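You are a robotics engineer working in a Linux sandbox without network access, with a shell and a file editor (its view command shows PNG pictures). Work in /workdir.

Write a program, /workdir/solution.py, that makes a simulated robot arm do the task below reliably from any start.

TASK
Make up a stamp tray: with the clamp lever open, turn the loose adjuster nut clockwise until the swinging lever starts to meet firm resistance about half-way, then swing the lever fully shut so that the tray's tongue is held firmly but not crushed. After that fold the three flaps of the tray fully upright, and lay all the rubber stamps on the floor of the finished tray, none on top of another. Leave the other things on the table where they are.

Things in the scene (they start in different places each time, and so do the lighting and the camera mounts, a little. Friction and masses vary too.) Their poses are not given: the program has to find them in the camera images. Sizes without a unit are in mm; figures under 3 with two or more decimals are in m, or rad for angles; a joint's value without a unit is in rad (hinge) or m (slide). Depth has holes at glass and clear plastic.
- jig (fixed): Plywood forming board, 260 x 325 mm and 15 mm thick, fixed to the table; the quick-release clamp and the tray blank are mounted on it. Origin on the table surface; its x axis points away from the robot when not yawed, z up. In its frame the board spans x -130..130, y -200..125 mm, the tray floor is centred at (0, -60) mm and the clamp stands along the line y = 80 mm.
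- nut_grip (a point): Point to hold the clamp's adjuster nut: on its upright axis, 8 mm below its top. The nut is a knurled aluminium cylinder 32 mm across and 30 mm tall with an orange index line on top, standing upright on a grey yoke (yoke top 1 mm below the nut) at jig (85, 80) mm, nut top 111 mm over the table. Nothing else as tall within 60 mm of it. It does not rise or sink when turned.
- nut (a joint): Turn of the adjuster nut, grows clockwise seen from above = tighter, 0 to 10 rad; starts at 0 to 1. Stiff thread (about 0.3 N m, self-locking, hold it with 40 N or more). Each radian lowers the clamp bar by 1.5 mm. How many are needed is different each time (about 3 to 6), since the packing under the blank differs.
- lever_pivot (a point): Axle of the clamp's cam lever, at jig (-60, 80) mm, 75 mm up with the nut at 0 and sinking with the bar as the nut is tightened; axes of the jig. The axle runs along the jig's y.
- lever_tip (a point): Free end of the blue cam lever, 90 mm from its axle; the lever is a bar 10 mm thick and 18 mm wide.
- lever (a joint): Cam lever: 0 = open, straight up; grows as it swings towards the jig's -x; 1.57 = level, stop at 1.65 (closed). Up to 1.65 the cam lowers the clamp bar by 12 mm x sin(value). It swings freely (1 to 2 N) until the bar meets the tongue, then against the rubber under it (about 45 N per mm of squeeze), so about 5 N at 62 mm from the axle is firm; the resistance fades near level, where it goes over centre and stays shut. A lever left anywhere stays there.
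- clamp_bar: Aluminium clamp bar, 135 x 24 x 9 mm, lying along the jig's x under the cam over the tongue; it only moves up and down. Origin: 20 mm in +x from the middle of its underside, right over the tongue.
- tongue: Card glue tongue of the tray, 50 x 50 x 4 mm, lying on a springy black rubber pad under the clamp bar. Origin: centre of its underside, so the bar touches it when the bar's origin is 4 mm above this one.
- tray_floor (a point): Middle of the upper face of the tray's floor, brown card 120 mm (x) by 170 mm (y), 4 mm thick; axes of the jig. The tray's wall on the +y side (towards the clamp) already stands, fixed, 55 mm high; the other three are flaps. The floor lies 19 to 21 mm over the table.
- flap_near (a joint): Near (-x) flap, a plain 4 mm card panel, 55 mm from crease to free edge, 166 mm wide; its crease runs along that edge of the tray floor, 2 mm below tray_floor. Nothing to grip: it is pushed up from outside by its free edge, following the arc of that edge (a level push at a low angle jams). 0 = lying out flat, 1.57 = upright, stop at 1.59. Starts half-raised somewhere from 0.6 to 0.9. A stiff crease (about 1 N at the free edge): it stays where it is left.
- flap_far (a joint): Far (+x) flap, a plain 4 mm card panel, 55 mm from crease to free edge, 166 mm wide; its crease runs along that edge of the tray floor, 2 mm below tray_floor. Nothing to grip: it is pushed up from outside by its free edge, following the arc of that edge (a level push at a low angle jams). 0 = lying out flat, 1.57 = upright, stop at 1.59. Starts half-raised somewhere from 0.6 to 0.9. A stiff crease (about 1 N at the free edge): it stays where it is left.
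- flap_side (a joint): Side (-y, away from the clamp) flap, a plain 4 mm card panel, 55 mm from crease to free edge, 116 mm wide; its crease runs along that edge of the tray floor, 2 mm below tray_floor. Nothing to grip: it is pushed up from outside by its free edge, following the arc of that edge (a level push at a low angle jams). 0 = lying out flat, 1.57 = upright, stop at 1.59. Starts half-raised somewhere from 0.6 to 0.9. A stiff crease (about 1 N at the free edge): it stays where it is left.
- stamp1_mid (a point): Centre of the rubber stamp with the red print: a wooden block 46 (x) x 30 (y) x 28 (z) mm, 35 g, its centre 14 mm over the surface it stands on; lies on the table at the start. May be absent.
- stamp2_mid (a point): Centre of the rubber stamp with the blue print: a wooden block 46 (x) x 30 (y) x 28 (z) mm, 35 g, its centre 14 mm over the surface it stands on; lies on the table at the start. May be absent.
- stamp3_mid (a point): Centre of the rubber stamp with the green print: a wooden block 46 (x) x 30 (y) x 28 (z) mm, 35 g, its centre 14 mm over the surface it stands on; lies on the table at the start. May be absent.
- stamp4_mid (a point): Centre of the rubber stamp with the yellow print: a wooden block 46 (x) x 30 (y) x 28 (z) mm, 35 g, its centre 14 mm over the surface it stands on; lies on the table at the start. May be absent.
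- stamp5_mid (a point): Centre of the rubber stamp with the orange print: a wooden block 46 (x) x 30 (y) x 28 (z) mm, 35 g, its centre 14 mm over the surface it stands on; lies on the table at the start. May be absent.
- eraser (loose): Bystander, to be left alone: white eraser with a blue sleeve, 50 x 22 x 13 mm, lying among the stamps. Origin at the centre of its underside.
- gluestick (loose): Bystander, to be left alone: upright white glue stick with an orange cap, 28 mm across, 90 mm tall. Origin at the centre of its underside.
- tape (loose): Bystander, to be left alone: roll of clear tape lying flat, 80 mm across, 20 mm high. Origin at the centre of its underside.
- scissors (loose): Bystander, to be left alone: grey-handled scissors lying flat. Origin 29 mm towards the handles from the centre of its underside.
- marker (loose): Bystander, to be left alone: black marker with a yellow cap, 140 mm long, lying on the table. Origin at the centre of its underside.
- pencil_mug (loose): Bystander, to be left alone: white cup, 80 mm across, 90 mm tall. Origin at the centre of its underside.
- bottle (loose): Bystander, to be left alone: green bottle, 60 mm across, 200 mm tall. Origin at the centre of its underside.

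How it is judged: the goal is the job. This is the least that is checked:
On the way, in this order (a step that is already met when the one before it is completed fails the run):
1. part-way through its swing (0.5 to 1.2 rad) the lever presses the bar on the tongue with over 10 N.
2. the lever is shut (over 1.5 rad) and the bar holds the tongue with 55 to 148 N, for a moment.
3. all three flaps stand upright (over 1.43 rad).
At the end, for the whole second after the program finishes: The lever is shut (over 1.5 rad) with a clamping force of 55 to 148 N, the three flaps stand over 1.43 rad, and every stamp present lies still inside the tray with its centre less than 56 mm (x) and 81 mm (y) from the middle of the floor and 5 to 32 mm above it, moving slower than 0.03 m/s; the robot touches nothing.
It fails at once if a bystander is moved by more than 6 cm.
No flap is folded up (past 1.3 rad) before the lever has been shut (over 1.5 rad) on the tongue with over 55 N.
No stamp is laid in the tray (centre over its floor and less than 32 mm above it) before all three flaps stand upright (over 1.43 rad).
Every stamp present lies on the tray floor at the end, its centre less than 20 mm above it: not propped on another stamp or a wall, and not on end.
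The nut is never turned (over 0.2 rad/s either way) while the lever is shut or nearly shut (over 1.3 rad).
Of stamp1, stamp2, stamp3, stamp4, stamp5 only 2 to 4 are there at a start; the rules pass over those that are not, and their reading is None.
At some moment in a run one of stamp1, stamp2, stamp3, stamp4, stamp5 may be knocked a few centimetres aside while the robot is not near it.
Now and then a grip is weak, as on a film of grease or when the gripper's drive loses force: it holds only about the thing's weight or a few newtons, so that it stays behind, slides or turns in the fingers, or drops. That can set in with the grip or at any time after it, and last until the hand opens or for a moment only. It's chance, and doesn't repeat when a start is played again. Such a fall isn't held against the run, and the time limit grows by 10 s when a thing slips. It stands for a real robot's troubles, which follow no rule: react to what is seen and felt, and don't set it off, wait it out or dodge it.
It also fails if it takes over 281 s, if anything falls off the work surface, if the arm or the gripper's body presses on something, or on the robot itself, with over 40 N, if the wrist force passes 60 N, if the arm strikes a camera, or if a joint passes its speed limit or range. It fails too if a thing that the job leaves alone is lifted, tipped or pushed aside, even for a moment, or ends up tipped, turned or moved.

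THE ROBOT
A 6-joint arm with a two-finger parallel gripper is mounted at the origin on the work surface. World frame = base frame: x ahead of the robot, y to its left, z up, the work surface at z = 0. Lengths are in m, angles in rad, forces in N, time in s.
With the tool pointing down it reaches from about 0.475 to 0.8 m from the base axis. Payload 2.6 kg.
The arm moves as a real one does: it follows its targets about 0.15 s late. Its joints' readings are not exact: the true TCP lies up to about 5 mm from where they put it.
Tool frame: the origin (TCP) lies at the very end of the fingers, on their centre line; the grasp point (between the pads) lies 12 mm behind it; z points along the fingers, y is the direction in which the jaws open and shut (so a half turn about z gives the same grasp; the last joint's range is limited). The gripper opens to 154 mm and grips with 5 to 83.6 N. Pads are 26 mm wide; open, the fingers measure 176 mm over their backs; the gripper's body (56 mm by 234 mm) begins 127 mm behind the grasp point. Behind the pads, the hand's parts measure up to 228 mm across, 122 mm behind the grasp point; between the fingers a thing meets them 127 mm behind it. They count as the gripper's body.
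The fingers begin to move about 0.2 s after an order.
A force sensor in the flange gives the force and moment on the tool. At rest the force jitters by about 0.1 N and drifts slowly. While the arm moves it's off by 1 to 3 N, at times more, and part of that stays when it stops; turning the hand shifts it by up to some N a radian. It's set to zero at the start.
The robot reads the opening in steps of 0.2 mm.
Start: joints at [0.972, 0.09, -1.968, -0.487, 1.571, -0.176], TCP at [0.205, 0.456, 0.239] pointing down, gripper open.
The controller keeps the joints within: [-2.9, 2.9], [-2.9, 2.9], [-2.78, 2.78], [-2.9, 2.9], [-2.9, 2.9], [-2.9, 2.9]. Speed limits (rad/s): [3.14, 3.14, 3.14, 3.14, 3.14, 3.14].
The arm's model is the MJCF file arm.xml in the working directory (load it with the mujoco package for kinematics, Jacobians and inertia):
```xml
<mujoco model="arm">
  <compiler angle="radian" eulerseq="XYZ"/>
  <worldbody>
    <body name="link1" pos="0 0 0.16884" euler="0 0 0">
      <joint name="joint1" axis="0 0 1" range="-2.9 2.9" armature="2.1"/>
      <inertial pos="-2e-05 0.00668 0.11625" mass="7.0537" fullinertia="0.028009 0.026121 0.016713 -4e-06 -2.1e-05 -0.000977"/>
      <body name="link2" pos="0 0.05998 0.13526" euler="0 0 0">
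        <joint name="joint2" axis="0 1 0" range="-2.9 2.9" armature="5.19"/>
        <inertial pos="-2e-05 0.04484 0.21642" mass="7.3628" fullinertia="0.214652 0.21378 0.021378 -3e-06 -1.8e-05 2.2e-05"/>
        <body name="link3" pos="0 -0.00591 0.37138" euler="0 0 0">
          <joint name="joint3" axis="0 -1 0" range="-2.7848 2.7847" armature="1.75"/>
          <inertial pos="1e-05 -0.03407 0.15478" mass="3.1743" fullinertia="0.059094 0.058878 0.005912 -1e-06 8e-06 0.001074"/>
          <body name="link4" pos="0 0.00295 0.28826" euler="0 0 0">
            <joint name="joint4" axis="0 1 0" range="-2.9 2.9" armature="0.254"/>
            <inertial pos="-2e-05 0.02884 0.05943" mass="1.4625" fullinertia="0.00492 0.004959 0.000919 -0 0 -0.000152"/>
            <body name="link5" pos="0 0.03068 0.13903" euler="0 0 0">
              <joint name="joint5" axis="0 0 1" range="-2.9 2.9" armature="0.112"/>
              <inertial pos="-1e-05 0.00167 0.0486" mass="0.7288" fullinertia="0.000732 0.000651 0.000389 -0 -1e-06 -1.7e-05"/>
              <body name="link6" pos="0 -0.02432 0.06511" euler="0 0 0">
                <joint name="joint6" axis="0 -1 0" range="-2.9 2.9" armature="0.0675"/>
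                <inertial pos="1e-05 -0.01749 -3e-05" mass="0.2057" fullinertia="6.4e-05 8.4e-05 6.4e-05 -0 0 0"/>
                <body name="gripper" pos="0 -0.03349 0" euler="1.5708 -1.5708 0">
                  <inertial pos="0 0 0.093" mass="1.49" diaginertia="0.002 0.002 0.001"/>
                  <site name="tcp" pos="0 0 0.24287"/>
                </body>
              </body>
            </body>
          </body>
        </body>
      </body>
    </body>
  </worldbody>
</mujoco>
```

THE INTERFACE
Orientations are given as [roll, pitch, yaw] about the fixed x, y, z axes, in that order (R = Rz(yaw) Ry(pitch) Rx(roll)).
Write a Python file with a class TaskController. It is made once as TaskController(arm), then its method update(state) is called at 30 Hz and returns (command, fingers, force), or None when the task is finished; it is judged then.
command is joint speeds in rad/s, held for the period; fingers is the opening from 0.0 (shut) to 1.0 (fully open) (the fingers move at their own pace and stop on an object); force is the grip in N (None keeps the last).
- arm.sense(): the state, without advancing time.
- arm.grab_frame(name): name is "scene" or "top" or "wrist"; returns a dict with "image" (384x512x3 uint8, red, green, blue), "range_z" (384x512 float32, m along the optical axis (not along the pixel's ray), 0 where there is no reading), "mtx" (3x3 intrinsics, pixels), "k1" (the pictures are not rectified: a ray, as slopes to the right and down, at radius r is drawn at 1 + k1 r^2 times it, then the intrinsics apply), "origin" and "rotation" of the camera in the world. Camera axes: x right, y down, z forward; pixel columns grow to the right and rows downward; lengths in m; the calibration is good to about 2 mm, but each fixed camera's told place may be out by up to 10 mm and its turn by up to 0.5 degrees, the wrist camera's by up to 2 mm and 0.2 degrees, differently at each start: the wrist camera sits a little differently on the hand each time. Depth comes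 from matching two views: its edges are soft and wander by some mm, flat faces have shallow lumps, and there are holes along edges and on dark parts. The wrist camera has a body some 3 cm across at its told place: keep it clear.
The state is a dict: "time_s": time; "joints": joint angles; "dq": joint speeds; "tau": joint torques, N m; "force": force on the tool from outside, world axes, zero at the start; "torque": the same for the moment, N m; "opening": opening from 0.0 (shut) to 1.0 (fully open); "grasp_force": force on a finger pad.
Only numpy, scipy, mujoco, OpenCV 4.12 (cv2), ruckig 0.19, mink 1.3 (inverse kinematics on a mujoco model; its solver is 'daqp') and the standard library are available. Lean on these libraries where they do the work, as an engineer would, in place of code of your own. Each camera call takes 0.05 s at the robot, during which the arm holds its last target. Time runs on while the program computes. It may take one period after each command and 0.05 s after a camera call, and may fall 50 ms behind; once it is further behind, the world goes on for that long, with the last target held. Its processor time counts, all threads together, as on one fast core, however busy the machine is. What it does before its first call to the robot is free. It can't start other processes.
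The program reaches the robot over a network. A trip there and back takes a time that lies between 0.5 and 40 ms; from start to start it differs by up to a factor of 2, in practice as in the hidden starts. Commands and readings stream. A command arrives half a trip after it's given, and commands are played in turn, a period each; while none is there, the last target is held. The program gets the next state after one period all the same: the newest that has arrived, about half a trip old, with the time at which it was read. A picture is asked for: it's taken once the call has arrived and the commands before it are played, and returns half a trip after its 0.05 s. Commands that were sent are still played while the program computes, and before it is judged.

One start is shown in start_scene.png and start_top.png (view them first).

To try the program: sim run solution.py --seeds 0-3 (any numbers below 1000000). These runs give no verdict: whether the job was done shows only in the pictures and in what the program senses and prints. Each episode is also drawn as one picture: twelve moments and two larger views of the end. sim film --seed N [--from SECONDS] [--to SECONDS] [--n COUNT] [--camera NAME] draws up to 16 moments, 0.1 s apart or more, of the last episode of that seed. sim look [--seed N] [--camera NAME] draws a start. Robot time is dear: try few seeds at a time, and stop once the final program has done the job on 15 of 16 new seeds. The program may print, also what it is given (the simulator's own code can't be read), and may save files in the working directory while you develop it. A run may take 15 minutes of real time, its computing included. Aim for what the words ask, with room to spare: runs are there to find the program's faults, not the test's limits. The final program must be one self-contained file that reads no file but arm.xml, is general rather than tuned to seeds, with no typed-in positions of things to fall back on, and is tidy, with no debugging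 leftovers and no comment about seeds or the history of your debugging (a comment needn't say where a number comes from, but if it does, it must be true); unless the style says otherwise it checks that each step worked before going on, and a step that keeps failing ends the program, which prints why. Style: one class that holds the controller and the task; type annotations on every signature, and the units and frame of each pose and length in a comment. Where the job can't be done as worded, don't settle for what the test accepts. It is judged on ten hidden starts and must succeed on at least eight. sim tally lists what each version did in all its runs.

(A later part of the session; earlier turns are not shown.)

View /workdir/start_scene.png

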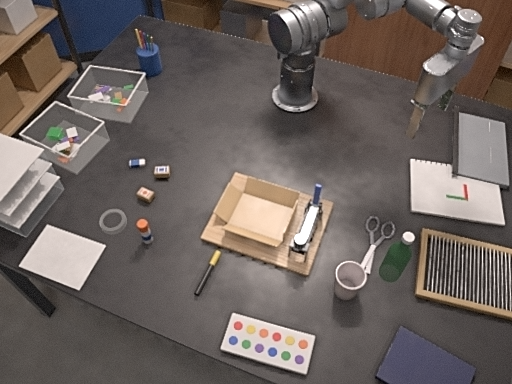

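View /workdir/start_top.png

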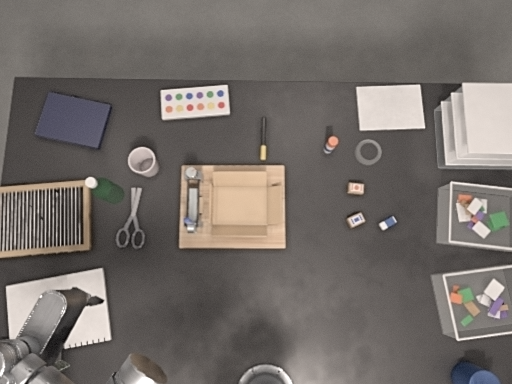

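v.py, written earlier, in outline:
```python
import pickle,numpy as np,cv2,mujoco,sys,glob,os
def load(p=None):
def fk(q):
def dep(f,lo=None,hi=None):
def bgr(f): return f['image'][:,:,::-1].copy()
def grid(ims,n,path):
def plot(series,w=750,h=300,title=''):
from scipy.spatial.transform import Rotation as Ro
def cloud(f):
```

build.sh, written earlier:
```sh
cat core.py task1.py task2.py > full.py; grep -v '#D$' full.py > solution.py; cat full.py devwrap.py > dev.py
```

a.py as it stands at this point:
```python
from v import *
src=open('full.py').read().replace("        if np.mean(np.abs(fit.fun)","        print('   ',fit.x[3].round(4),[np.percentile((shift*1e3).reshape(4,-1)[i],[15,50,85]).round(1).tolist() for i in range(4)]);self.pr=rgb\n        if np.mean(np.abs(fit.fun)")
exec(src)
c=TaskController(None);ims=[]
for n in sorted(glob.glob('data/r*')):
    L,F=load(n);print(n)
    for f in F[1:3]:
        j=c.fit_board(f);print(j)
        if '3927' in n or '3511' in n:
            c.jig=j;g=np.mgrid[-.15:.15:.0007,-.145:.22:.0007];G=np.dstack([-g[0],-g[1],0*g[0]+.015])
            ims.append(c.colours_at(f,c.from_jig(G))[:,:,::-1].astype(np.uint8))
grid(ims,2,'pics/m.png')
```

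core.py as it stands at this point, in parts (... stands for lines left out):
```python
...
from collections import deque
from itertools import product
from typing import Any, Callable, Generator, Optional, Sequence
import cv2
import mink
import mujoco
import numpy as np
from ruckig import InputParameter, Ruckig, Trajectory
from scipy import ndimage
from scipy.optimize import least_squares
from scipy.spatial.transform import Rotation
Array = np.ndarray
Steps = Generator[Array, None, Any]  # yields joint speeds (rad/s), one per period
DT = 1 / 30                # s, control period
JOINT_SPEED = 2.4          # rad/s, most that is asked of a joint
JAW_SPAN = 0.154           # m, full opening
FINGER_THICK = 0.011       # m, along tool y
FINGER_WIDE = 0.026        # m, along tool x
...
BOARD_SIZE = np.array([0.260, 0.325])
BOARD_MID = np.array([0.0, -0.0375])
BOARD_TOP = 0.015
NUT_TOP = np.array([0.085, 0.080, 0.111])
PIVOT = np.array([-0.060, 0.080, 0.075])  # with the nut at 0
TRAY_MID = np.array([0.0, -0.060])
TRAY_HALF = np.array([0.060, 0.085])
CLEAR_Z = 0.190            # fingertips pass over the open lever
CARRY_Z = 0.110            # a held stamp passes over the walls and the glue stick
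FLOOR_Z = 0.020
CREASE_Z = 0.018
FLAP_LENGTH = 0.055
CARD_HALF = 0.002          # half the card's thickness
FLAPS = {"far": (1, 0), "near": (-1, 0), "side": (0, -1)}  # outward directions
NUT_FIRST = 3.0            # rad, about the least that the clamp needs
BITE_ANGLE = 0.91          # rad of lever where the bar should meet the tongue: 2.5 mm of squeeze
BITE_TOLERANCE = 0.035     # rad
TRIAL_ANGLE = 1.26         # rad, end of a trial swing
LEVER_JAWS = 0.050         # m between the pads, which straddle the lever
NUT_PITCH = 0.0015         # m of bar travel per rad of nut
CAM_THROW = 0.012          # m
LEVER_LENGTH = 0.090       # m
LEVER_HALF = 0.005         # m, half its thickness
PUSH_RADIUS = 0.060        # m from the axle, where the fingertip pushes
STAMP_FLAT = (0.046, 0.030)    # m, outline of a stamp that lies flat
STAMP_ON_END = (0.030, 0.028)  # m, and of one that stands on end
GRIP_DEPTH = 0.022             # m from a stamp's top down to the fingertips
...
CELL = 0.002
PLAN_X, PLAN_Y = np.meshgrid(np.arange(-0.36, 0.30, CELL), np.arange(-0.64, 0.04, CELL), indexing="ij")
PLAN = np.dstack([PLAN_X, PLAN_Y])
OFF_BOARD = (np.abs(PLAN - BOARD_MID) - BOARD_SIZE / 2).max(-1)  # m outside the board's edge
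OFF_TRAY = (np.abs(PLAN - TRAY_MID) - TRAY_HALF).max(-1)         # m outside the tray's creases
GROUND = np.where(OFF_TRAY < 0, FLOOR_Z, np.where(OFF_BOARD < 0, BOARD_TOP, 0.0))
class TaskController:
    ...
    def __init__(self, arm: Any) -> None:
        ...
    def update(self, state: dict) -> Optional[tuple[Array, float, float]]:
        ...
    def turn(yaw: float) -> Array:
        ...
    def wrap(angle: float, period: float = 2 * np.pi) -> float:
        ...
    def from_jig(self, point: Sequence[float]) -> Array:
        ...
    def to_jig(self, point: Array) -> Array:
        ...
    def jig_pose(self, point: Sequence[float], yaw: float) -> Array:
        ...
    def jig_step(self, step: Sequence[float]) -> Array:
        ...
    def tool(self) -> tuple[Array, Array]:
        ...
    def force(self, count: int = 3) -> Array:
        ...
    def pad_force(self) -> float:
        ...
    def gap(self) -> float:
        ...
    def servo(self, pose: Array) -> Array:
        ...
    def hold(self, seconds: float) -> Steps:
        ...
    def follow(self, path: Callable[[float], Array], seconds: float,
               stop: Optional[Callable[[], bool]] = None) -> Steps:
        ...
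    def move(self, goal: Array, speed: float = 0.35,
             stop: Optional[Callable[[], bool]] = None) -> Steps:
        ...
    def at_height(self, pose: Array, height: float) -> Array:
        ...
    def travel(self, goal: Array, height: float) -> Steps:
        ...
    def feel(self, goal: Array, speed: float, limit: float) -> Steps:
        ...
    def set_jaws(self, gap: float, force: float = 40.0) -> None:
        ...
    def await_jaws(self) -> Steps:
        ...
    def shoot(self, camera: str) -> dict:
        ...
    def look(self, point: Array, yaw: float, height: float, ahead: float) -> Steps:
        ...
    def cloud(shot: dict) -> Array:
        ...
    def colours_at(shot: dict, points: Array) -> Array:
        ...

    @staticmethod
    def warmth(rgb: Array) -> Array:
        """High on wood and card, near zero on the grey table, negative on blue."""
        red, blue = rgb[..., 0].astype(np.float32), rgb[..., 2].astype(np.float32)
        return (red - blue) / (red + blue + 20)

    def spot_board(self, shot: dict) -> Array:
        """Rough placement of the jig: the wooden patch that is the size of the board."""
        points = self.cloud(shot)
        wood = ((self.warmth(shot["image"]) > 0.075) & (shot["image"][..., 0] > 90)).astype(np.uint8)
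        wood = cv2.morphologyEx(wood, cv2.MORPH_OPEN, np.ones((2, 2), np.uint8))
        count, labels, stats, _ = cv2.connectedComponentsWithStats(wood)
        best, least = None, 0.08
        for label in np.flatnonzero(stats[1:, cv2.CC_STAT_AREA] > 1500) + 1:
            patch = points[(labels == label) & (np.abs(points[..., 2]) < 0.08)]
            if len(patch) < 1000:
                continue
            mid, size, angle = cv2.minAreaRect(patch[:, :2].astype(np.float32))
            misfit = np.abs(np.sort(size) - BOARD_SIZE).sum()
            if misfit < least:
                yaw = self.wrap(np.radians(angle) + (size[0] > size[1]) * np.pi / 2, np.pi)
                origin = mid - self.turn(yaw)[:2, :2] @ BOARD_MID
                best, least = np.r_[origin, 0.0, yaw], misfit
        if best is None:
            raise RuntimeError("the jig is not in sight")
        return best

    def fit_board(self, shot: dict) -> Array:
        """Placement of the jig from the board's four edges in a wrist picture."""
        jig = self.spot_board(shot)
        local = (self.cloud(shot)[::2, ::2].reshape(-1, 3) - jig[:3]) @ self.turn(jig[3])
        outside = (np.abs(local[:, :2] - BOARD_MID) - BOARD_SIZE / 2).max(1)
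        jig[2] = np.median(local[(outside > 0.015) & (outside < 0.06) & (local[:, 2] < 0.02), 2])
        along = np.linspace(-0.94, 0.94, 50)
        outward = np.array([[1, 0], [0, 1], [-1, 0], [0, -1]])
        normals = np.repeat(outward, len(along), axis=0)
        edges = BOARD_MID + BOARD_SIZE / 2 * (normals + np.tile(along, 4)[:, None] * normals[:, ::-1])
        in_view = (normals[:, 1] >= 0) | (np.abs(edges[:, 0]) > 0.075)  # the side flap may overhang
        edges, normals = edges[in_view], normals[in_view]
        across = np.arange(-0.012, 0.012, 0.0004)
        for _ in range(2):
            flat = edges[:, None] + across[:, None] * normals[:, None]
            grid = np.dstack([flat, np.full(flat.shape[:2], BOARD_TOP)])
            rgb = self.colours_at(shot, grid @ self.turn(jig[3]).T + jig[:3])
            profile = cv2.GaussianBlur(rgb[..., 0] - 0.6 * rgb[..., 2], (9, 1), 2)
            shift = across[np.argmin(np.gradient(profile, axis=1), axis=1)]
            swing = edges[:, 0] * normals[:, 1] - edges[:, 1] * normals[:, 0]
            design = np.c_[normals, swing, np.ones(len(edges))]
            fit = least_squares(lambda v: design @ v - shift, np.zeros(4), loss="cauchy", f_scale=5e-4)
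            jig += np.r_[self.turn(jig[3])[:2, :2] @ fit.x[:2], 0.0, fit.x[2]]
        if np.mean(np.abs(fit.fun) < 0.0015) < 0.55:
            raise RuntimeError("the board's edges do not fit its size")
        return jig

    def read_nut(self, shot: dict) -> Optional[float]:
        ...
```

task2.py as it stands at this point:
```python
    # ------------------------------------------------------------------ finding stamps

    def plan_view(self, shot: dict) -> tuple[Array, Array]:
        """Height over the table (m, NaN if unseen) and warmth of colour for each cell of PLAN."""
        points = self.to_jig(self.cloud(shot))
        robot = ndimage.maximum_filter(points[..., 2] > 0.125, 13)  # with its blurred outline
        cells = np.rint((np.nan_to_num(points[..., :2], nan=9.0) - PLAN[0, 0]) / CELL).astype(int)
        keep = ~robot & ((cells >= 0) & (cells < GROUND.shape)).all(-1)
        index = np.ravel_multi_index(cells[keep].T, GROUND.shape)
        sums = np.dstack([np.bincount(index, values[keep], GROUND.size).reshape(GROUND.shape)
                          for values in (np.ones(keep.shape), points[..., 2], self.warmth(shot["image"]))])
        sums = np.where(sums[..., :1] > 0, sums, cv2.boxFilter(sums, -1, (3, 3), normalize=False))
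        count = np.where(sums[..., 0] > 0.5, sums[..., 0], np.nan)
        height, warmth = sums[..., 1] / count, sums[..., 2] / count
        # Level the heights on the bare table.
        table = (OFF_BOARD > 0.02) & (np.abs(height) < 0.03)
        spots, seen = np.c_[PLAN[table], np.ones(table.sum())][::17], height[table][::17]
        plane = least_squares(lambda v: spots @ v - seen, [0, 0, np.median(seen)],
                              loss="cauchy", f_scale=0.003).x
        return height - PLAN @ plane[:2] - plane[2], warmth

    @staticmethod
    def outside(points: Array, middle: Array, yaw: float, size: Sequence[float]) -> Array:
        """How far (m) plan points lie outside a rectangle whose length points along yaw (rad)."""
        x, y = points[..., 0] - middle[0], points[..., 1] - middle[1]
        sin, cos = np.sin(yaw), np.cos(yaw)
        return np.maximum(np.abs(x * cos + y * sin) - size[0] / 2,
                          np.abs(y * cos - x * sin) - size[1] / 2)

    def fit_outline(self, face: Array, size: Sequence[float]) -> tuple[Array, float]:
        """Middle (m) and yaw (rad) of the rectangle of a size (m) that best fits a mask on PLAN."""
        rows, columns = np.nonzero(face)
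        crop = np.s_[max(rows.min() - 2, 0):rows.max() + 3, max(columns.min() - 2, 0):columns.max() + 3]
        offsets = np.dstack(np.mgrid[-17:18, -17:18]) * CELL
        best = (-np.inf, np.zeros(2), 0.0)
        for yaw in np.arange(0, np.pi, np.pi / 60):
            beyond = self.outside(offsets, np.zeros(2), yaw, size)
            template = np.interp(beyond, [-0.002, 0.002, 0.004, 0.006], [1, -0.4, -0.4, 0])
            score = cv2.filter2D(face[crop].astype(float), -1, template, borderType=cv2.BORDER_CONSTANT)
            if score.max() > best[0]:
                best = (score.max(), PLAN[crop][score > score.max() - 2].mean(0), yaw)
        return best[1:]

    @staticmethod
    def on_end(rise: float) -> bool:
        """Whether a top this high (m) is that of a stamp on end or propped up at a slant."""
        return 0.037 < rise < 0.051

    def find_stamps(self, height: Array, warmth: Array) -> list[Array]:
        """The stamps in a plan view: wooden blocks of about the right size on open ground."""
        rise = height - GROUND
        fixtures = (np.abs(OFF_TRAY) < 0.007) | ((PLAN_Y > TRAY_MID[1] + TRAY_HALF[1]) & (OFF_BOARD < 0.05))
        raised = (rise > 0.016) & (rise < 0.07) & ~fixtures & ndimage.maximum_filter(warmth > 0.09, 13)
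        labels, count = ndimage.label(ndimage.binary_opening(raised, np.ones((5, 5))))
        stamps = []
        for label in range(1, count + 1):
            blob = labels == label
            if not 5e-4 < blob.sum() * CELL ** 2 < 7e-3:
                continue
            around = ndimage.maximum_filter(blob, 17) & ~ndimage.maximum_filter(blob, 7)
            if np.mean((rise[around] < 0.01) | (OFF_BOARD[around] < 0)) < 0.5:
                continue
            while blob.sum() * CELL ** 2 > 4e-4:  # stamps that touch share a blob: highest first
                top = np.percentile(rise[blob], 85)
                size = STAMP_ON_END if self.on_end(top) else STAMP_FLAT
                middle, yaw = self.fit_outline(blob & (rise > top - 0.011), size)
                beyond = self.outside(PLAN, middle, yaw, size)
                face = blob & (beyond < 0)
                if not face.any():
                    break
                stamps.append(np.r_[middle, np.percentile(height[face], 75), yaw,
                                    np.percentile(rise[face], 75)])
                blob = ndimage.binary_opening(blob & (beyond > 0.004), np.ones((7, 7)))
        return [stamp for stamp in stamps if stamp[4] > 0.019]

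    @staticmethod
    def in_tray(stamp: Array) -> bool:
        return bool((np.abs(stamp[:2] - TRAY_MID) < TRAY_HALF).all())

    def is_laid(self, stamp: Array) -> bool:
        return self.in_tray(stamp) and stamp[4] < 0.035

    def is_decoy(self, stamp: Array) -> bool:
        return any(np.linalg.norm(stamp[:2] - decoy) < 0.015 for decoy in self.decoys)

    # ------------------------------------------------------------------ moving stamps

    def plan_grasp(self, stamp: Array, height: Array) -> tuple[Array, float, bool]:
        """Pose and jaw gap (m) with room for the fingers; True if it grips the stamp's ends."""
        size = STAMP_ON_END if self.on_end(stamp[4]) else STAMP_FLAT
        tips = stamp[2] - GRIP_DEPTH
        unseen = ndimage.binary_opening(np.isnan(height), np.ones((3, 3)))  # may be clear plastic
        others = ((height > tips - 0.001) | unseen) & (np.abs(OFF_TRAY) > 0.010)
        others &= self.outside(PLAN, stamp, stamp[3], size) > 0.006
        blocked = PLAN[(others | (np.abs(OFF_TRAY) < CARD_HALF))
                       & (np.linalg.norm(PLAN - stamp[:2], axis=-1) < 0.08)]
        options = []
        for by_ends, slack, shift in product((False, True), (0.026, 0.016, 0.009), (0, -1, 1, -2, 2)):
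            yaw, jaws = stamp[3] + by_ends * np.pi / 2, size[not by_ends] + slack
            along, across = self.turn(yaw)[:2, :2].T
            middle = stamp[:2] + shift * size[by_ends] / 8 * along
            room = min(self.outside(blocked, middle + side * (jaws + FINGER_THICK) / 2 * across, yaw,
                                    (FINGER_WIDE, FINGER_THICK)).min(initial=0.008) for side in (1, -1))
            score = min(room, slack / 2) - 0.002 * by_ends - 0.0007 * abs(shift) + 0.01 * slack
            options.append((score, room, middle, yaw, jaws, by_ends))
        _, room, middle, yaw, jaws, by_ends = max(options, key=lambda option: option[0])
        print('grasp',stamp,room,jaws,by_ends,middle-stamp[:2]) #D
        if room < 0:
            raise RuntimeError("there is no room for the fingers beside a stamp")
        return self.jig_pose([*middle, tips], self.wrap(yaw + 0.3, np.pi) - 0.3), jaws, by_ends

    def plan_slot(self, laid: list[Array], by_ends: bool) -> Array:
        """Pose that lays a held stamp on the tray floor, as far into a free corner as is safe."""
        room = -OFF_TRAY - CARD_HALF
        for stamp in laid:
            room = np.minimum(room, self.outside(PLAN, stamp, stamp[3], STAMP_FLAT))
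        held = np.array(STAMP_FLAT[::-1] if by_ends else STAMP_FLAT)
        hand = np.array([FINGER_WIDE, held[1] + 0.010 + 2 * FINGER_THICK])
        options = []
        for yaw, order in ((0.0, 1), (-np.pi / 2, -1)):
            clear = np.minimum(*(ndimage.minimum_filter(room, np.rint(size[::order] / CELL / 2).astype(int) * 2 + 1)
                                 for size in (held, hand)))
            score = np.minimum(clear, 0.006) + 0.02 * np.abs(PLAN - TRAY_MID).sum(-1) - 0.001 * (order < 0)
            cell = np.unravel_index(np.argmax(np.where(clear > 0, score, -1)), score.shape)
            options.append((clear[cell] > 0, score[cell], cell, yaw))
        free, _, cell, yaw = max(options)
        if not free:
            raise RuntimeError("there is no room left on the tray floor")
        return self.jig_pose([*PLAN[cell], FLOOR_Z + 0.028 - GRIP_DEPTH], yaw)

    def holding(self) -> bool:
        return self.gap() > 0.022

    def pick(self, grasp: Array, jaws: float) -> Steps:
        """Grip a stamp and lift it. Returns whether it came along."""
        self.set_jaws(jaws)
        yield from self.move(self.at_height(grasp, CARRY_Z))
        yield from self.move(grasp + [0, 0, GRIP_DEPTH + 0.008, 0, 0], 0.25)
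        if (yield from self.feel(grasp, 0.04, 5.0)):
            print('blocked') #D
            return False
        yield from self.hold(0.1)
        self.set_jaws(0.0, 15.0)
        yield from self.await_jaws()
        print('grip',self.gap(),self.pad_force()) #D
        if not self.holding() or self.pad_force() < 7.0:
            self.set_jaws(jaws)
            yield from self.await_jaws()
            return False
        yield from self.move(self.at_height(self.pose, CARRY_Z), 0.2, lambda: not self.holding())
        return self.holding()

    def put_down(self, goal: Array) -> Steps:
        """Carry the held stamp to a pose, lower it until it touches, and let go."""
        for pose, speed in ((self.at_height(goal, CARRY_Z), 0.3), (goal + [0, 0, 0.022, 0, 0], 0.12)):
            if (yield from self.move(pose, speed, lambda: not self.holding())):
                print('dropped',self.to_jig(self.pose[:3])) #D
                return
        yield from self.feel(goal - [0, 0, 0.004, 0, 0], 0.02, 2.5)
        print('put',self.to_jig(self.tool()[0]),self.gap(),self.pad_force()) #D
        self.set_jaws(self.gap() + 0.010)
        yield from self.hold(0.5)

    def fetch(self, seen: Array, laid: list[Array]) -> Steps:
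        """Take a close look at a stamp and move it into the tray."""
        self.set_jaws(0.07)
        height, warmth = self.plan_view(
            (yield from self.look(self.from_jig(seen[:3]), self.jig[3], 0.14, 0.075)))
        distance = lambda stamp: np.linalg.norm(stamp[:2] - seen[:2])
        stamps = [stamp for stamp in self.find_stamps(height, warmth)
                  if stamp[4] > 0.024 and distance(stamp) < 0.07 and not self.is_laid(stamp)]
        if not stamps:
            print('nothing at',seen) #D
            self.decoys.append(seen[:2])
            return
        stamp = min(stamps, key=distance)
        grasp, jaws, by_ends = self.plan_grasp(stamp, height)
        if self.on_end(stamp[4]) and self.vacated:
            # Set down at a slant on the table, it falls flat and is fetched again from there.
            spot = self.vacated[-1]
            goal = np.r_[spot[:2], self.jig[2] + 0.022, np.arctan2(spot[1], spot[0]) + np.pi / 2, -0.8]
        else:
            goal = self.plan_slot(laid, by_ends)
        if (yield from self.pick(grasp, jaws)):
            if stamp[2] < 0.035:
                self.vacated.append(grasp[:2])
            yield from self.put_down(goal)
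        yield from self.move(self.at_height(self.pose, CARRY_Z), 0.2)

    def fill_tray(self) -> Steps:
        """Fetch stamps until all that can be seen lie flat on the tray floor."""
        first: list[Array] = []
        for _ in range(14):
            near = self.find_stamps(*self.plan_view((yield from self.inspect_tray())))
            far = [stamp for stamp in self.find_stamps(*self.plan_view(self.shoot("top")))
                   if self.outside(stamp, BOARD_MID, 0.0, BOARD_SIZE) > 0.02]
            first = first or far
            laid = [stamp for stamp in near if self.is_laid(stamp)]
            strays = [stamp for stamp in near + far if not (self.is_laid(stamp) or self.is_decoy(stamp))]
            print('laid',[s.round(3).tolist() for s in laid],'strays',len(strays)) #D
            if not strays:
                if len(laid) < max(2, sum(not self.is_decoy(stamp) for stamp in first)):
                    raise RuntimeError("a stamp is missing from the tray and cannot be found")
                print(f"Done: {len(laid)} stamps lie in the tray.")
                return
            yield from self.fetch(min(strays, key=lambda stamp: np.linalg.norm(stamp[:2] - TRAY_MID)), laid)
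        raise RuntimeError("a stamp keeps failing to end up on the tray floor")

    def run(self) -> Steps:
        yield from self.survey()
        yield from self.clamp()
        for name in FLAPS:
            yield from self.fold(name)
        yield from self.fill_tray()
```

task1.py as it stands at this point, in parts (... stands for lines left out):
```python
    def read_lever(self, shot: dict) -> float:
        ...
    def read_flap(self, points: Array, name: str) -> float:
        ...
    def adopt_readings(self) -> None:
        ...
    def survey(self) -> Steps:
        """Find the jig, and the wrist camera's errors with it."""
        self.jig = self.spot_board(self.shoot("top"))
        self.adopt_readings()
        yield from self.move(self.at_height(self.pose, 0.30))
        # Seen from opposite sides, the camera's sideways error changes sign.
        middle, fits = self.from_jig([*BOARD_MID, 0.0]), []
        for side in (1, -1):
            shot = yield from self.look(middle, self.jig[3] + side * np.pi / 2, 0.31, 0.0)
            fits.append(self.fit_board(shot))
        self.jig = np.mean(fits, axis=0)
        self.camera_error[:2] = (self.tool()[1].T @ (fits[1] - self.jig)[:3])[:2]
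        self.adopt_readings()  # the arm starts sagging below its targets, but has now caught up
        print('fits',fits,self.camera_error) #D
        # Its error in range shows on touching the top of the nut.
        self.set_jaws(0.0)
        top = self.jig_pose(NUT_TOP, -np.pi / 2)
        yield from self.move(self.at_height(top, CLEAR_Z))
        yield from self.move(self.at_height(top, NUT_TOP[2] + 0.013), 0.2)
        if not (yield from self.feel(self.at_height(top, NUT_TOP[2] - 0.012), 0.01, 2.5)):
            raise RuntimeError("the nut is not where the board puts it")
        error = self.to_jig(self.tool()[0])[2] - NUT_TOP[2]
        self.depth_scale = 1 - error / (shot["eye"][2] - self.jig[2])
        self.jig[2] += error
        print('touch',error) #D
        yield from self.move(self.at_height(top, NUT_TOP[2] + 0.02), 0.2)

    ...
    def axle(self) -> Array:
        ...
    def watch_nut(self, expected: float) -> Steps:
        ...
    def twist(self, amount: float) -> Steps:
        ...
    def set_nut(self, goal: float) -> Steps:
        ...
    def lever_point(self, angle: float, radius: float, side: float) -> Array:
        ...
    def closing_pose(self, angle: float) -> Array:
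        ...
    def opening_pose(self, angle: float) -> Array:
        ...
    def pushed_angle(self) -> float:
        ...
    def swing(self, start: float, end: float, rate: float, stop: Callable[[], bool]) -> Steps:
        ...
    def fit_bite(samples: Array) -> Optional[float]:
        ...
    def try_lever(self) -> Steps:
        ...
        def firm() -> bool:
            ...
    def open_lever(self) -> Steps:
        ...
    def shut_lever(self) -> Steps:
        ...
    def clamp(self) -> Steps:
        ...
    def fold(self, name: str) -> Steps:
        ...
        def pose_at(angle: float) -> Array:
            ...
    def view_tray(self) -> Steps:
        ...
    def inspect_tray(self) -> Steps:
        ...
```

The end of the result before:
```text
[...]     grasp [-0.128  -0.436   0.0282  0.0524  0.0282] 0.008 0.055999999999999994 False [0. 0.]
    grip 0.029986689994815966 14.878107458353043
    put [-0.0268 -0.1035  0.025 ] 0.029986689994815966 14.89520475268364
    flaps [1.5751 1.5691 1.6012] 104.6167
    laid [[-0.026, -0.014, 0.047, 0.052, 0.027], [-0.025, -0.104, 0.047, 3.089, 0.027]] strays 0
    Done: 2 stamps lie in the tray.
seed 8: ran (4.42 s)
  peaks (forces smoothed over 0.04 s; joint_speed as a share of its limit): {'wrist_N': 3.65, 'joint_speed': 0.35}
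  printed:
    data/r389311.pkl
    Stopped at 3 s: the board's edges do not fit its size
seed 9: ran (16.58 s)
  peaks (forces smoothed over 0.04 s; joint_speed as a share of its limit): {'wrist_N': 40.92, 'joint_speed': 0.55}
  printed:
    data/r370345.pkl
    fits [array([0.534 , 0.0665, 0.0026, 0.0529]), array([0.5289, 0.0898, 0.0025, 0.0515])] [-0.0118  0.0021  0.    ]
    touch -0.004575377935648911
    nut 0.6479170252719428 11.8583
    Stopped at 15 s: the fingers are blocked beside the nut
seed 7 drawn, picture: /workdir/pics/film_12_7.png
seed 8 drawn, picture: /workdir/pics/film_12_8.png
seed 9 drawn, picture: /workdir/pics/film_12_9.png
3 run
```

```bash
cd /workdir; cat > a.py <<'E'
from v import *
src=open('full.py').read()
exec(src)
c=TaskController(None);ims=[]
for n in ('data/r389311.pkl','data/r370345.pkl'):
    L,F=load(n);print(n)
    for f in F[:3]:
        j=c.spot_board(f);print(j)
        w=c.warmth(f['image'])
        ims.append(np.vstack([bgr(f),cv2.applyColorMap(np.clip(w*1000,0,255).astype(np.uint8),cv2.COLORMAP_TURBO)]))
    while len(ims)%3: ims.append(ims[0]*0)
grid(ims,3,'pics/m.png')
E
python a.py
```

View /workdir/pics/m.png

```text
data/r389311.pkl
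[0.5655 0.1506 0.     0.1095]
[0.5633 0.1564 0.     0.1548]
data/r370345.pkl
[0.5407 0.0943 0.     0.0365]
[0.5341 0.0761 0.     0.0492]
[0.5266 0.0943 0.     0.0585]
```

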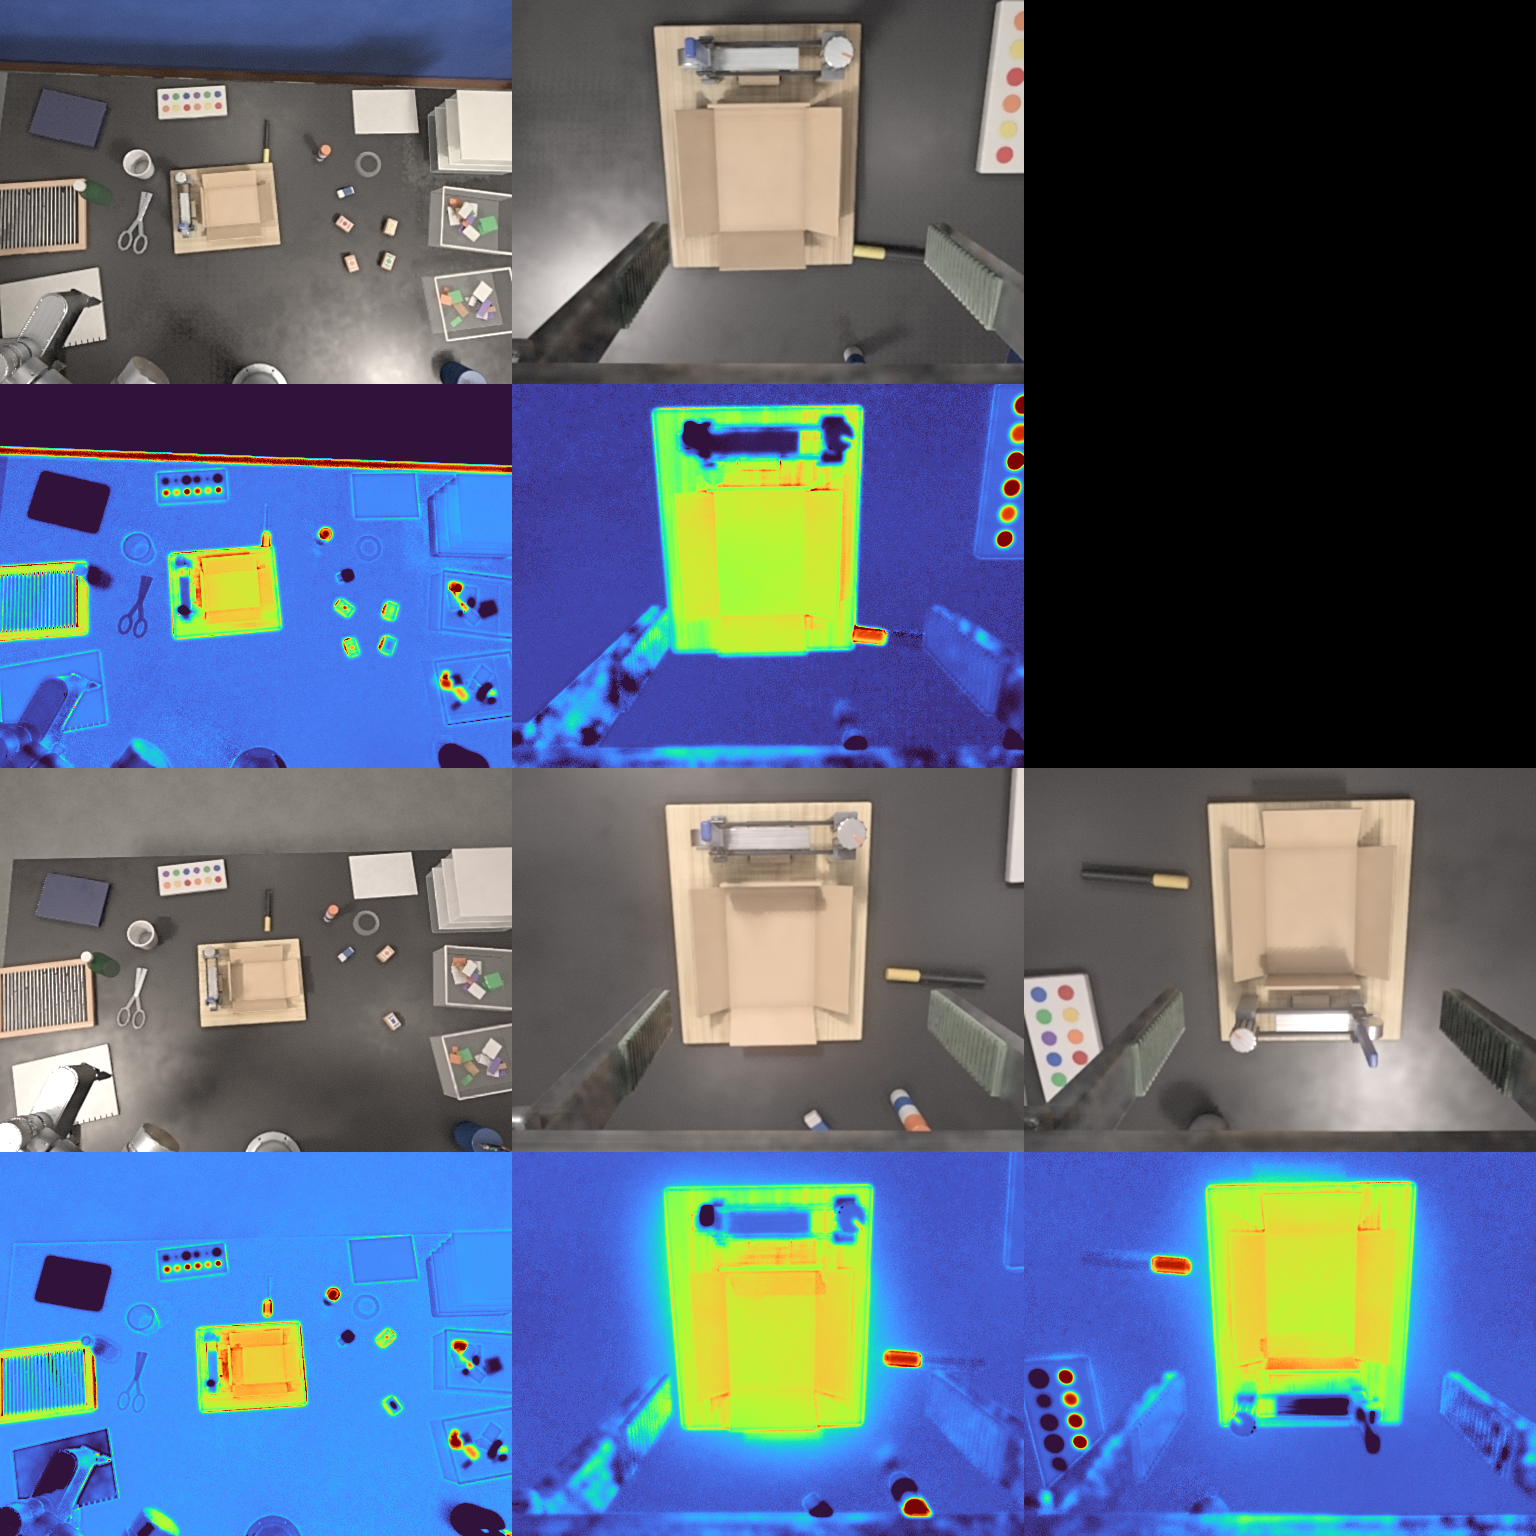

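```bash
cd /workdir; python - <<'E'
s=open('core.py').read()
a=s.index("    def spot_board");b=s.index("        local = (self.cloud(shot)[::2")
s=s[:a]+'''    @staticmethod
    def outside(points: Array, middle: Array, yaw: float, size: Sequence[float]) -> Array:
        """How far (m) points lie outside a flat rectangle (m) whose first side runs along yaw."""
        x, y = points[..., 0] - middle[0], points[..., 1] - middle[1]
        sin, cos = np.sin(yaw), np.cos(yaw)
        return np.maximum(np.abs(x * cos + y * sin) - size[0] / 2,
                          np.abs(y * cos - x * sin) - size[1] / 2)

    def fit_outline(self, mask: Array, grid: Array, size: Sequence[float]) -> tuple[Array, float]:
        """Middle (m) and yaw (rad) of the rectangle of a size (m) that best fits a mask.

        The grid holds the x and y (m) of the mask's cells.
        """
        cell = grid[1, 0, 0] - grid[0, 0, 0]
        reach = int(np.hypot(*size) / 2 / cell) + 4
        offsets = np.dstack(np.mgrid[-reach:reach + 1, -reach:reach + 1]) * cell
        best = (-np.inf, np.zeros(2), 0.0)
        for yaw in np.arange(-np.pi / 2, np.pi / 2, np.pi / 60):
            beyond = self.outside(offsets, np.zeros(2), yaw, size) / cell
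            template = np.interp(beyond, [-1, 1, 2, 3], [1, -0.4, -0.4, 0])
            score = cv2.filter2D(mask.astype(float), -1, template, borderType=cv2.BORDER_CONSTANT)
            if score.max() > best[0]:
                best = (score.max(), grid[score > score.max() - 2].mean(0), yaw)
        return best[1:]

    def spot_board(self, shot: dict) -> Array:
        """Rough placement of the jig: the wooden patch within reach that has the board's shape."""
        grid = np.dstack(np.mgrid[0.25:0.85:0.005, -0.5:0.5:0.005])
        rgb = self.colours_at(shot, np.dstack([grid, np.full(grid.shape[:2], BOARD_TOP)]))
        tint = rgb[..., 0] - rgb[..., 2]
        table, wood = np.percentile(tint[rgb.any(-1)], [40, 94])
        middle, yaw = self.fit_outline(tint > (table + wood) / 2, grid, BOARD_SIZE)
        return np.r_[middle - self.turn(yaw)[:2, :2] @ BOARD_MID, 0.0, yaw]

    def fit_board(self, shot: dict) -> Optional[Array]:
        """Placement of the jig from the board's edges in a wrist picture; None if they misfit."""
        jig = self.spot_board(shot)
'''+s[b:]
s=s.replace("outside = (np.abs(local[:, :2] - BOARD_MID) - BOARD_SIZE / 2).max(1)","beyond = self.outside(local, BOARD_MID, 0.0, BOARD_SIZE)").replace("(outside > 0.015) & (outside < 0.06)","(beyond > 0.015) & (beyond < 0.06)")
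s=s.replace("""        across = np.arange(-0.012, 0.012, 0.0004)
        for _ in range(2):
""","""        for window in (0.020, 0.012, 0.006):
            across = np.arange(-window, window, 0.0004)
""")
s=s.replace('''        if np.mean(np.abs(fit.fun) < 0.0015) < 0.55:
            raise RuntimeError("the board's edges do not fit its size")
        return jig
''','''        shares = [np.mean(np.abs(fit.fun[normals @ side > 0]) < 0.0015) for side in outward]
        print('edges',np.round(shares,2),fit.x[3]) #D
        return jig if min(shares) > 0.25 and abs(fit.x[3]) < 0.003 else None
''')
open('core.py','w').write(s)
s=open('task2.py').read()
a=s.index("    @staticmethod\n    def outside");b=s.index("    @staticmethod\n    def on_end")
s=s[:a]+s[b:]
s=s.replace("""            while blob.sum()""","""            crop = ndimage.find_objects(ndimage.maximum_filter(blob, 5).astype(int))[0]
            while blob.sum()""").replace("self.fit_outline(blob & (rise > top - 0.011), size)","self.fit_outline((blob & (rise > top - 0.011))[crop], PLAN[crop], size)")
open('task2.py','w').write(s)
s=open('task1.py').read()
a=s.index("        middle, fits =");b=s.index("        self.jig = np.mean(fits")
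s=s[:a]+'''        middle, fits = self.from_jig([*BOARD_MID, 0.0]), []
        for side in (1, -1):
            for height, ahead in ((0.31, 0.01), (0.34, 0.04), (0.34, -0.02)):
                shot = yield from self.look(middle, self.jig[3] + side * np.pi / 2, height, ahead)
                fit = self.fit_board(shot)
                if fit is not None:
                    break
            else:
                raise RuntimeError("the board's edges cannot be made out")
            fits.append(fit)
        if np.abs(fits[0] - fits[1]).max() > 0.015:
            raise RuntimeError("the two views of the board disagree")
'''+s[b:]
open('task1.py','w').write(s)
E
sh build.sh; cat > a.py <<'E'
from v import *
import time
exec(open('full.py').read())
c=TaskController(None);ims=[]
for n in sorted(glob.glob('data/r*')):
    L,F=load(n);t=time.time();print(n,c.spot_board(F[0]),time.time()-t)
    for f in F[1:3]: print('   ',c.spot_board(f),c.fit_board(f))
c.jig=load('data/r392798.pkl')[1][-1]['jig']
for f in load('data/r392798.pkl')[1][-4:]: print(np.array(c.find_stamps(*c.plan_view(f))))
E
python a.py
```

```text
data/r351161.pkl [ 0.5539  0.1498  0.     -0.1047] 0.10504627227783203
edges [1. 1. 1. 1.] -6.816172771470961e-06
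    [ 0.5539  0.1523  0.     -0.1047] [ 0.554   0.1528 -0.0028 -0.0964]
edges [1.   0.82 1.   1.  ] -1.669548535233269e-05
    [ 0.5539  0.1523  0.     -0.1047] [ 0.5527  0.1546 -0.0027 -0.0963]
data/r357246.pkl [ 0.5559  0.117   0.     -0.1571] 0.1038818359375
edges [0.98 1.   1.   1.  ] -3.7437030075568176e-05
    [ 0.5659  0.122   0.     -0.1571] [ 0.5662  0.1232 -0.005  -0.1552]
edges [1.   0.84 1.   1.  ] -3.545370655506859e-05
    [ 0.5659  0.1195  0.     -0.1571] [ 0.5652  0.1228 -0.0051 -0.1539]
data/r367400.pkl [ 0.5589  0.1423  0.     -0.1047] 0.10632491111755371
edges [1. 1. 1. 1.] -0.0007980111730532675
    [ 0.562   0.1474  0.     -0.0524] [ 0.5619  0.1484 -0.0017 -0.0755]
edges [1.   0.84 1.   1.  ] -0.0008690926481741251
    [ 0.557   0.1424  0.     -0.0524] [ 0.5589  0.1448 -0.0018 -0.0757]
data/r370306.pkl [ 0.5509  0.107   0.     -0.1571] 0.10563945770263672
edges [1. 1. 1. 1.] 0.0009117170899335341
    [ 0.5409  0.102   0.     -0.1571] [ 0.5405  0.1041 -0.0071 -0.1527]
edges [1.   0.76 1.   1.  ] 0.0008343423481502277
    [ 0.5359  0.107   0.     -0.1571] [ 0.5374  0.1077 -0.007  -0.1532]
data/r370345.pkl [0.543  0.0924 0.     0.0524] 0.10137701034545898
edges [1. 1. 1. 1.] -0.0015684237440713174
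    [0.533  0.0924 0.     0.0524] [0.5325 0.0939 0.0026 0.0525]
edges [1.   0.78 1.   1.  ] -0.001689195724629765
    [0.528  0.0874 0.     0.0524] [0.5289 0.0898 0.0025 0.0518]
data/r382870.pkl [0.533  0.0924 0.     0.0524] 0.1062779426574707
edges [1.   0.74 1.   1.  ] -0.00033792417041338737
    [0.533  0.0974 0.     0.0524] [ 0.5322  0.1004 -0.0019  0.0444]
edges [1.  0.8 1.  1. ] -0.00032606797793207644
    [0.533  0.0999 0.     0.0524] [ 0.5318  0.1009 -0.002   0.045 ]
data/r389311.pkl [0.5461 0.1523 0.     0.1047] 0.11083078384399414
edges [0.98 1.   1.   1.  ] -0.0007532411761182089
    [0.5411 0.1573 0.     0.1047] [ 0.5423  0.1604 -0.0007  0.1251]
data/r392798.pkl [ 0.547   0.1024  0.     -0.0524] 0.09975028038024902
edges [0.98 0.98 1.   0.  ] -0.00042768002141992334
    [ 0.552   0.1024  0.     -0.0524] None
edges [1.  0.8 1.  1. ] -0.0003969878211635736
    [ 0.547   0.1074  0.     -0.0524] [ 0.5486  0.1097 -0.0009 -0.0376]
[[ 0.072  -0.493   0.0274  0.2618  0.0274]]
[[ 0.072  -0.484   0.0282  0.2618  0.0282]]
[[-0.026  -0.014   0.0484 -0.0524  0.0284]
 [-0.024  -0.104   0.0485  0.0524  0.0285]
 [ 0.028  -0.014   0.0484  0.      0.0284]]
[]
```

```bash
cd /workdir; sim run dev.py --seeds 8-11 | grep -v -e edges -e '^    grip 0.029.* 1[45]\.'
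```

```text
seed 8: ran (137.42 s, 0.89 s of it while the program computed)
  peaks (forces smoothed over 0.04 s; joint_speed as a share of its limit): {'wrist_N': 21.95, 'joint_speed': 0.6}
  printed:
    data/r389311.pkl
    fits [array([ 0.5421,  0.1603, -0.0007,  0.1254]), array([ 0.5402,  0.1607, -0.0006,  0.1251])] [-0.0003  0.0009  0.    ]
    touch -0.0014290332748616436
    nut 0.31759310919998684 11.7417
    nut 3.0484450902362674 21.9333
    bite 0.9554568263790372 1.8932577497898115 0.22297968746657115 [1.0682 3.1944]
    open 0.06402280371244579
    nut 3.2811476310572365 41.9167
    bite 0.9120926126619001 2.0953318009949053 0.201726115249566 [1.0204 3.448 ]
    shut 1.6247448039544352 4.938165185158141 1.5861216859818192
    far 0.0006417831593547724
    near 0.001003339472253846
    side -9.328121832184039e-05
    flaps [1.5684 1.5662 1.5992] 75.4667
    laid [] strays 4
    grasp [-0.2    -0.337   0.0281  0.2094  0.0281] 0.008 0.055999999999999994 False [0. 0.]
    put [-0.0271 -0.0151  0.0256] 0.029836003110419902 14.96474102139473
    flaps [1.5694 1.574  1.5976] 90.025
    laid [[-0.028, -0.014, 0.048, -0.052, 0.028]] strays 3
    grasp [-0.088  -0.402   0.028   0.8378  0.028 ] 0.008 0.055999999999999994 False [0. 0.]
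    put [-0.027  -0.1033  0.0261] 0.029836003110419902 14.987619370222092
    flaps [1.5714 1.5749 1.6045] 104.6667
    laid [[-0.028, -0.014, 0.048, -0.052, 0.028], [-0.028, -0.104, 0.048, 0.052, 0.028]] strays 2
    grasp [-0.111  -0.546   0.0281 -0.4712  0.0281] 0.008 0.055999999999999994 False [0. 0.]
    grip 0.030288063763608087 14.742596000432968
    put [ 0.0294 -0.015   0.0262] 0.030137376879212027 14.763040691614151
    flaps [1.5732 1.5741 1.6019] 120.3667
    laid [[-0.028, -0.104, 0.048, 0.052, 0.028], [-0.028, -0.014, 0.048, -0.052, 0.028], [0.03, -0.014, 0.048, 0.052, 0.028]] strays 1
    grasp [-0.215  -0.521   0.028  -0.5236  0.028 ] 0.008 0.055999999999999994 False [0. 0.]
    put [ 0.0292 -0.1034  0.0258] 0.029836003110419902 14.967146068811417
    flaps [1.5697 1.5671 1.6045] 135.8917
    laid [[-0.028, -0.014, 0.048, -0.052, 0.028], [-0.028, -0.104, 0.048, 0.052, 0.028], [0.03, -0.104, 0.048, 0.052, 0.028], [0.03, -0.014, 0.048, 0.052, 0.028]] strays 0
    Done: 4 stamps lie in the tray.
seed 9: ran (86.25 s, 0.51 s of it while the program computed)
  peaks (forces smoothed over 0.04 s; joint_speed as a share of its limit): {'wrist_N': 19.87, 'joint_speed': 0.6}
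  printed:
    data/r370345.pkl
    fits [array([0.5324, 0.0939, 0.0025, 0.0527]), array([0.529 , 0.0899, 0.0026, 0.0519])] [0.0019 0.0018 0.    ]
    touch -0.004466868175156333
    nut 0.6688228660253515 12.1333
    nut 3.232074298564501 21.825
    bite 0.9047461697920324 1.923451605429549 0.20295963870095435 [1.007  3.2975]
    shut 1.6227695396593582 4.560647856560536 1.6092844756801274
    far 0.000372875799231058
    near 0.001304463531674481
    side 6.401427888882288e-05
    flaps [1.6011 1.5302 1.5933] 55.1833
    laid [] strays 2
    grasp [ 0.006  -0.426   0.0281 -0.8901  0.0281] 0.008 0.055999999999999994 False [0. 0.]
    put [-0.0266 -0.0153  0.0269] 0.029836003110419902 15.002504736185074
    flaps [1.6025 1.5308 1.5951] 70.0917
    laid [[-0.026, -0.016, 0.048, -0.052, 0.028]] strays 1
    grasp [-0.1573 -0.4627  0.0281  0.5236  0.0281] 0.008 0.055999999999999994 False [0. 0.]
    put [-0.027  -0.1036  0.0266] 0.029836003110419902 14.995312839746475
    flaps [1.6036 1.5304 1.5937] 84.7833
    laid [[-0.026, -0.015, 0.048, 0.052, 0.028], [-0.026, -0.106, 0.048, 0.0, 0.028]] strays 0
    Done: 2 stamps lie in the tray.
seed 10: ran (100.93 s, 0.67 s of it while the program computed)
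  peaks (forces smoothed over 0.04 s; joint_speed as a share of its limit): {'wrist_N': 22.11, 'joint_speed': 0.6}
  printed:
    data/r394557.pkl
    fits [array([ 0.5653,  0.098 , -0.004 , -0.128 ]), array([ 0.5677,  0.0995, -0.0038, -0.1284])] [-0.0009 -0.0011  0.    ]
    touch 0.0018889501555985205
    nut 0.866796439689995 11.5167
    nut 2.8655617588604434 20.9417
    bite 0.9052773558105903 2.131387479847154 0.2313847954459687 [1.0043 3.4919]
    shut 1.630145939344669 5.495599270798266 1.595800269905032
    far 0.00042194295372693924
    near 0.0012690855865166092
    side 0.00025906117431736403
    flaps [1.58   1.5633 1.5817] 54.4833
    laid [] strays 3
    grasp [ 0.1373 -0.3567  0.0281 -0.4712  0.0281] 0.008 0.055999999999999994 False [0. 0.]
    grip 0.030288063763608087 14.74585086107254
    put [-0.0264 -0.015   0.0271] 0.030137376879212027 14.8503877222538
    flaps [1.5795 1.5649 1.5822] 69.0417
    laid [[-0.028, -0.014, 0.048, 0.052, 0.028]] strays 2
    grasp [ 0.091  -0.458   0.0281  1.1519  0.0281] 0.008 0.055999999999999994 False [0. 0.]
    grip 0.030288063763608087 14.74762111902237
    put [-0.0274 -0.1034  0.0273] 0.030288063763608087 14.749631881713867
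    flaps [1.577  1.5625 1.5802] 84.1
    laid [[-0.028, -0.015, 0.048, -0.052, 0.028], [-0.026, -0.104, 0.048, -0.052, 0.028]] strays 1
    grasp [ 0.014  -0.482   0.0282 -0.8901  0.0282] 0.008 0.055999999999999994 False [0. 0.]
    put [ 0.0292 -0.0149  0.0269] 0.029836003110419902 14.988187104463577
    flaps [1.5771 1.5616 1.5838] 99.4333
    laid [[-0.026, -0.104, 0.048, -0.052, 0.028], [-0.028, -0.014, 0.048, 0.052, 0.028], [0.03, -0.014, 0.048, -0.052, 0.028]] strays 0
    Done: 3 stamps lie in the tray.
seed 11: ran (137.77 s, 0.78 s of it while the program computed)
  peaks (forces smoothed over 0.04 s; joint_speed as a share of its limit): {'wrist_N': 21.39, 'joint_speed': 0.61}
  printed:
    data/r362227.pkl
    fits [array([ 0.5356,  0.1196, -0.0042, -0.1768]), array([ 0.531 ,  0.124 , -0.0043, -0.1772])] [-0.0017  0.0027  0.    ]
    touch 0.002231989416207711
    nut 0.1952143174168719 11.4083
    nut 2.79986555410653 21.7667
    bite 1.1044765123485352 1.4466851842719572 0.08405292765408404 [1.2415 2.5772]
    open 0.05886286785682879
    nut 3.79212072790336 42.8583
    bite 0.9104242351988711 1.8723205633871383 0.17015877529574922 [1.0127 3.2361]
    shut 1.6279041743431244 4.59206702420488 1.5944849791383695
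    far 0.00040906223397316893
    near 0.0011259629818538286
    side 0.00018938731830667882
    flaps [1.5758 1.5642 1.6067] 76.325
    laid [] strays 4
    grasp [ 0.196  -0.33    0.0282  0.3142  0.0282] 0.008 0.055999999999999994 False [0. 0.]
    put [-0.0266 -0.015   0.0261] 0.029836003110419902 14.98366042971611
    flaps [1.5644 1.5682 1.5995] 90.9
    laid [[-0.027, -0.014, 0.047, -0.052, 0.027]] strays 3
    grasp [-0.074  -0.398   0.028  -0.8901  0.028 ] 0.008 0.055999999999999994 False [0. 0.]
    put [-0.0269 -0.1033  0.0251] 0.029836003110419902 14.978426545858383
    flaps [1.5709 1.5698 1.6057] 105.4583
    laid [[-0.028, -0.015, 0.047, 0.052, 0.027], [-0.026, -0.104, 0.047, 0.052, 0.027]] strays 2
    grasp [ 0.062  -0.504   0.0281  1.1519  0.0281] 0.008 0.055999999999999994 False [0. 0.]
    put [ 0.0293 -0.0148  0.0256] 0.029986689994815966 14.986191987991333
    flaps [1.5682 1.5745 1.6038] 121.1833
    laid [[-0.028, -0.014, 0.047, 0.052, 0.027], [-0.026, -0.104, 0.047, 0.052, 0.027], [0.028, -0.014, 0.047, 0.052, 0.027]] strays 1
    grasp [ 0.156  -0.49    0.0281 -0.576   0.0281] 0.008 0.055999999999999994 False [0. 0.]
    put [ 0.0288 -0.1031  0.026 ] 0.029836003110419902 14.98661532998085
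    flaps [1.5721 1.5668 1.605 ] 136.2583
    laid [[-0.028, -0.014, 0.047, 0.052, 0.027], [-0.025, -0.104, 0.047, 0.052, 0.027], [0.028, -0.102, 0.047, 0.052, 0.027], [0.028, -0.014, 0.047, 0.052, 0.027]] strays 0
    Done: 4 stamps lie in the tray.
seed 8 drawn, picture: /workdir/pics/film_16_8.png
seed 9 drawn, picture: /workdir/pics/film_16_9.png
seed 10 drawn, picture: /workdir/pics/film_16_10.png
seed 11 drawn, picture: /workdir/pics/film_16_11.png
4 run
```

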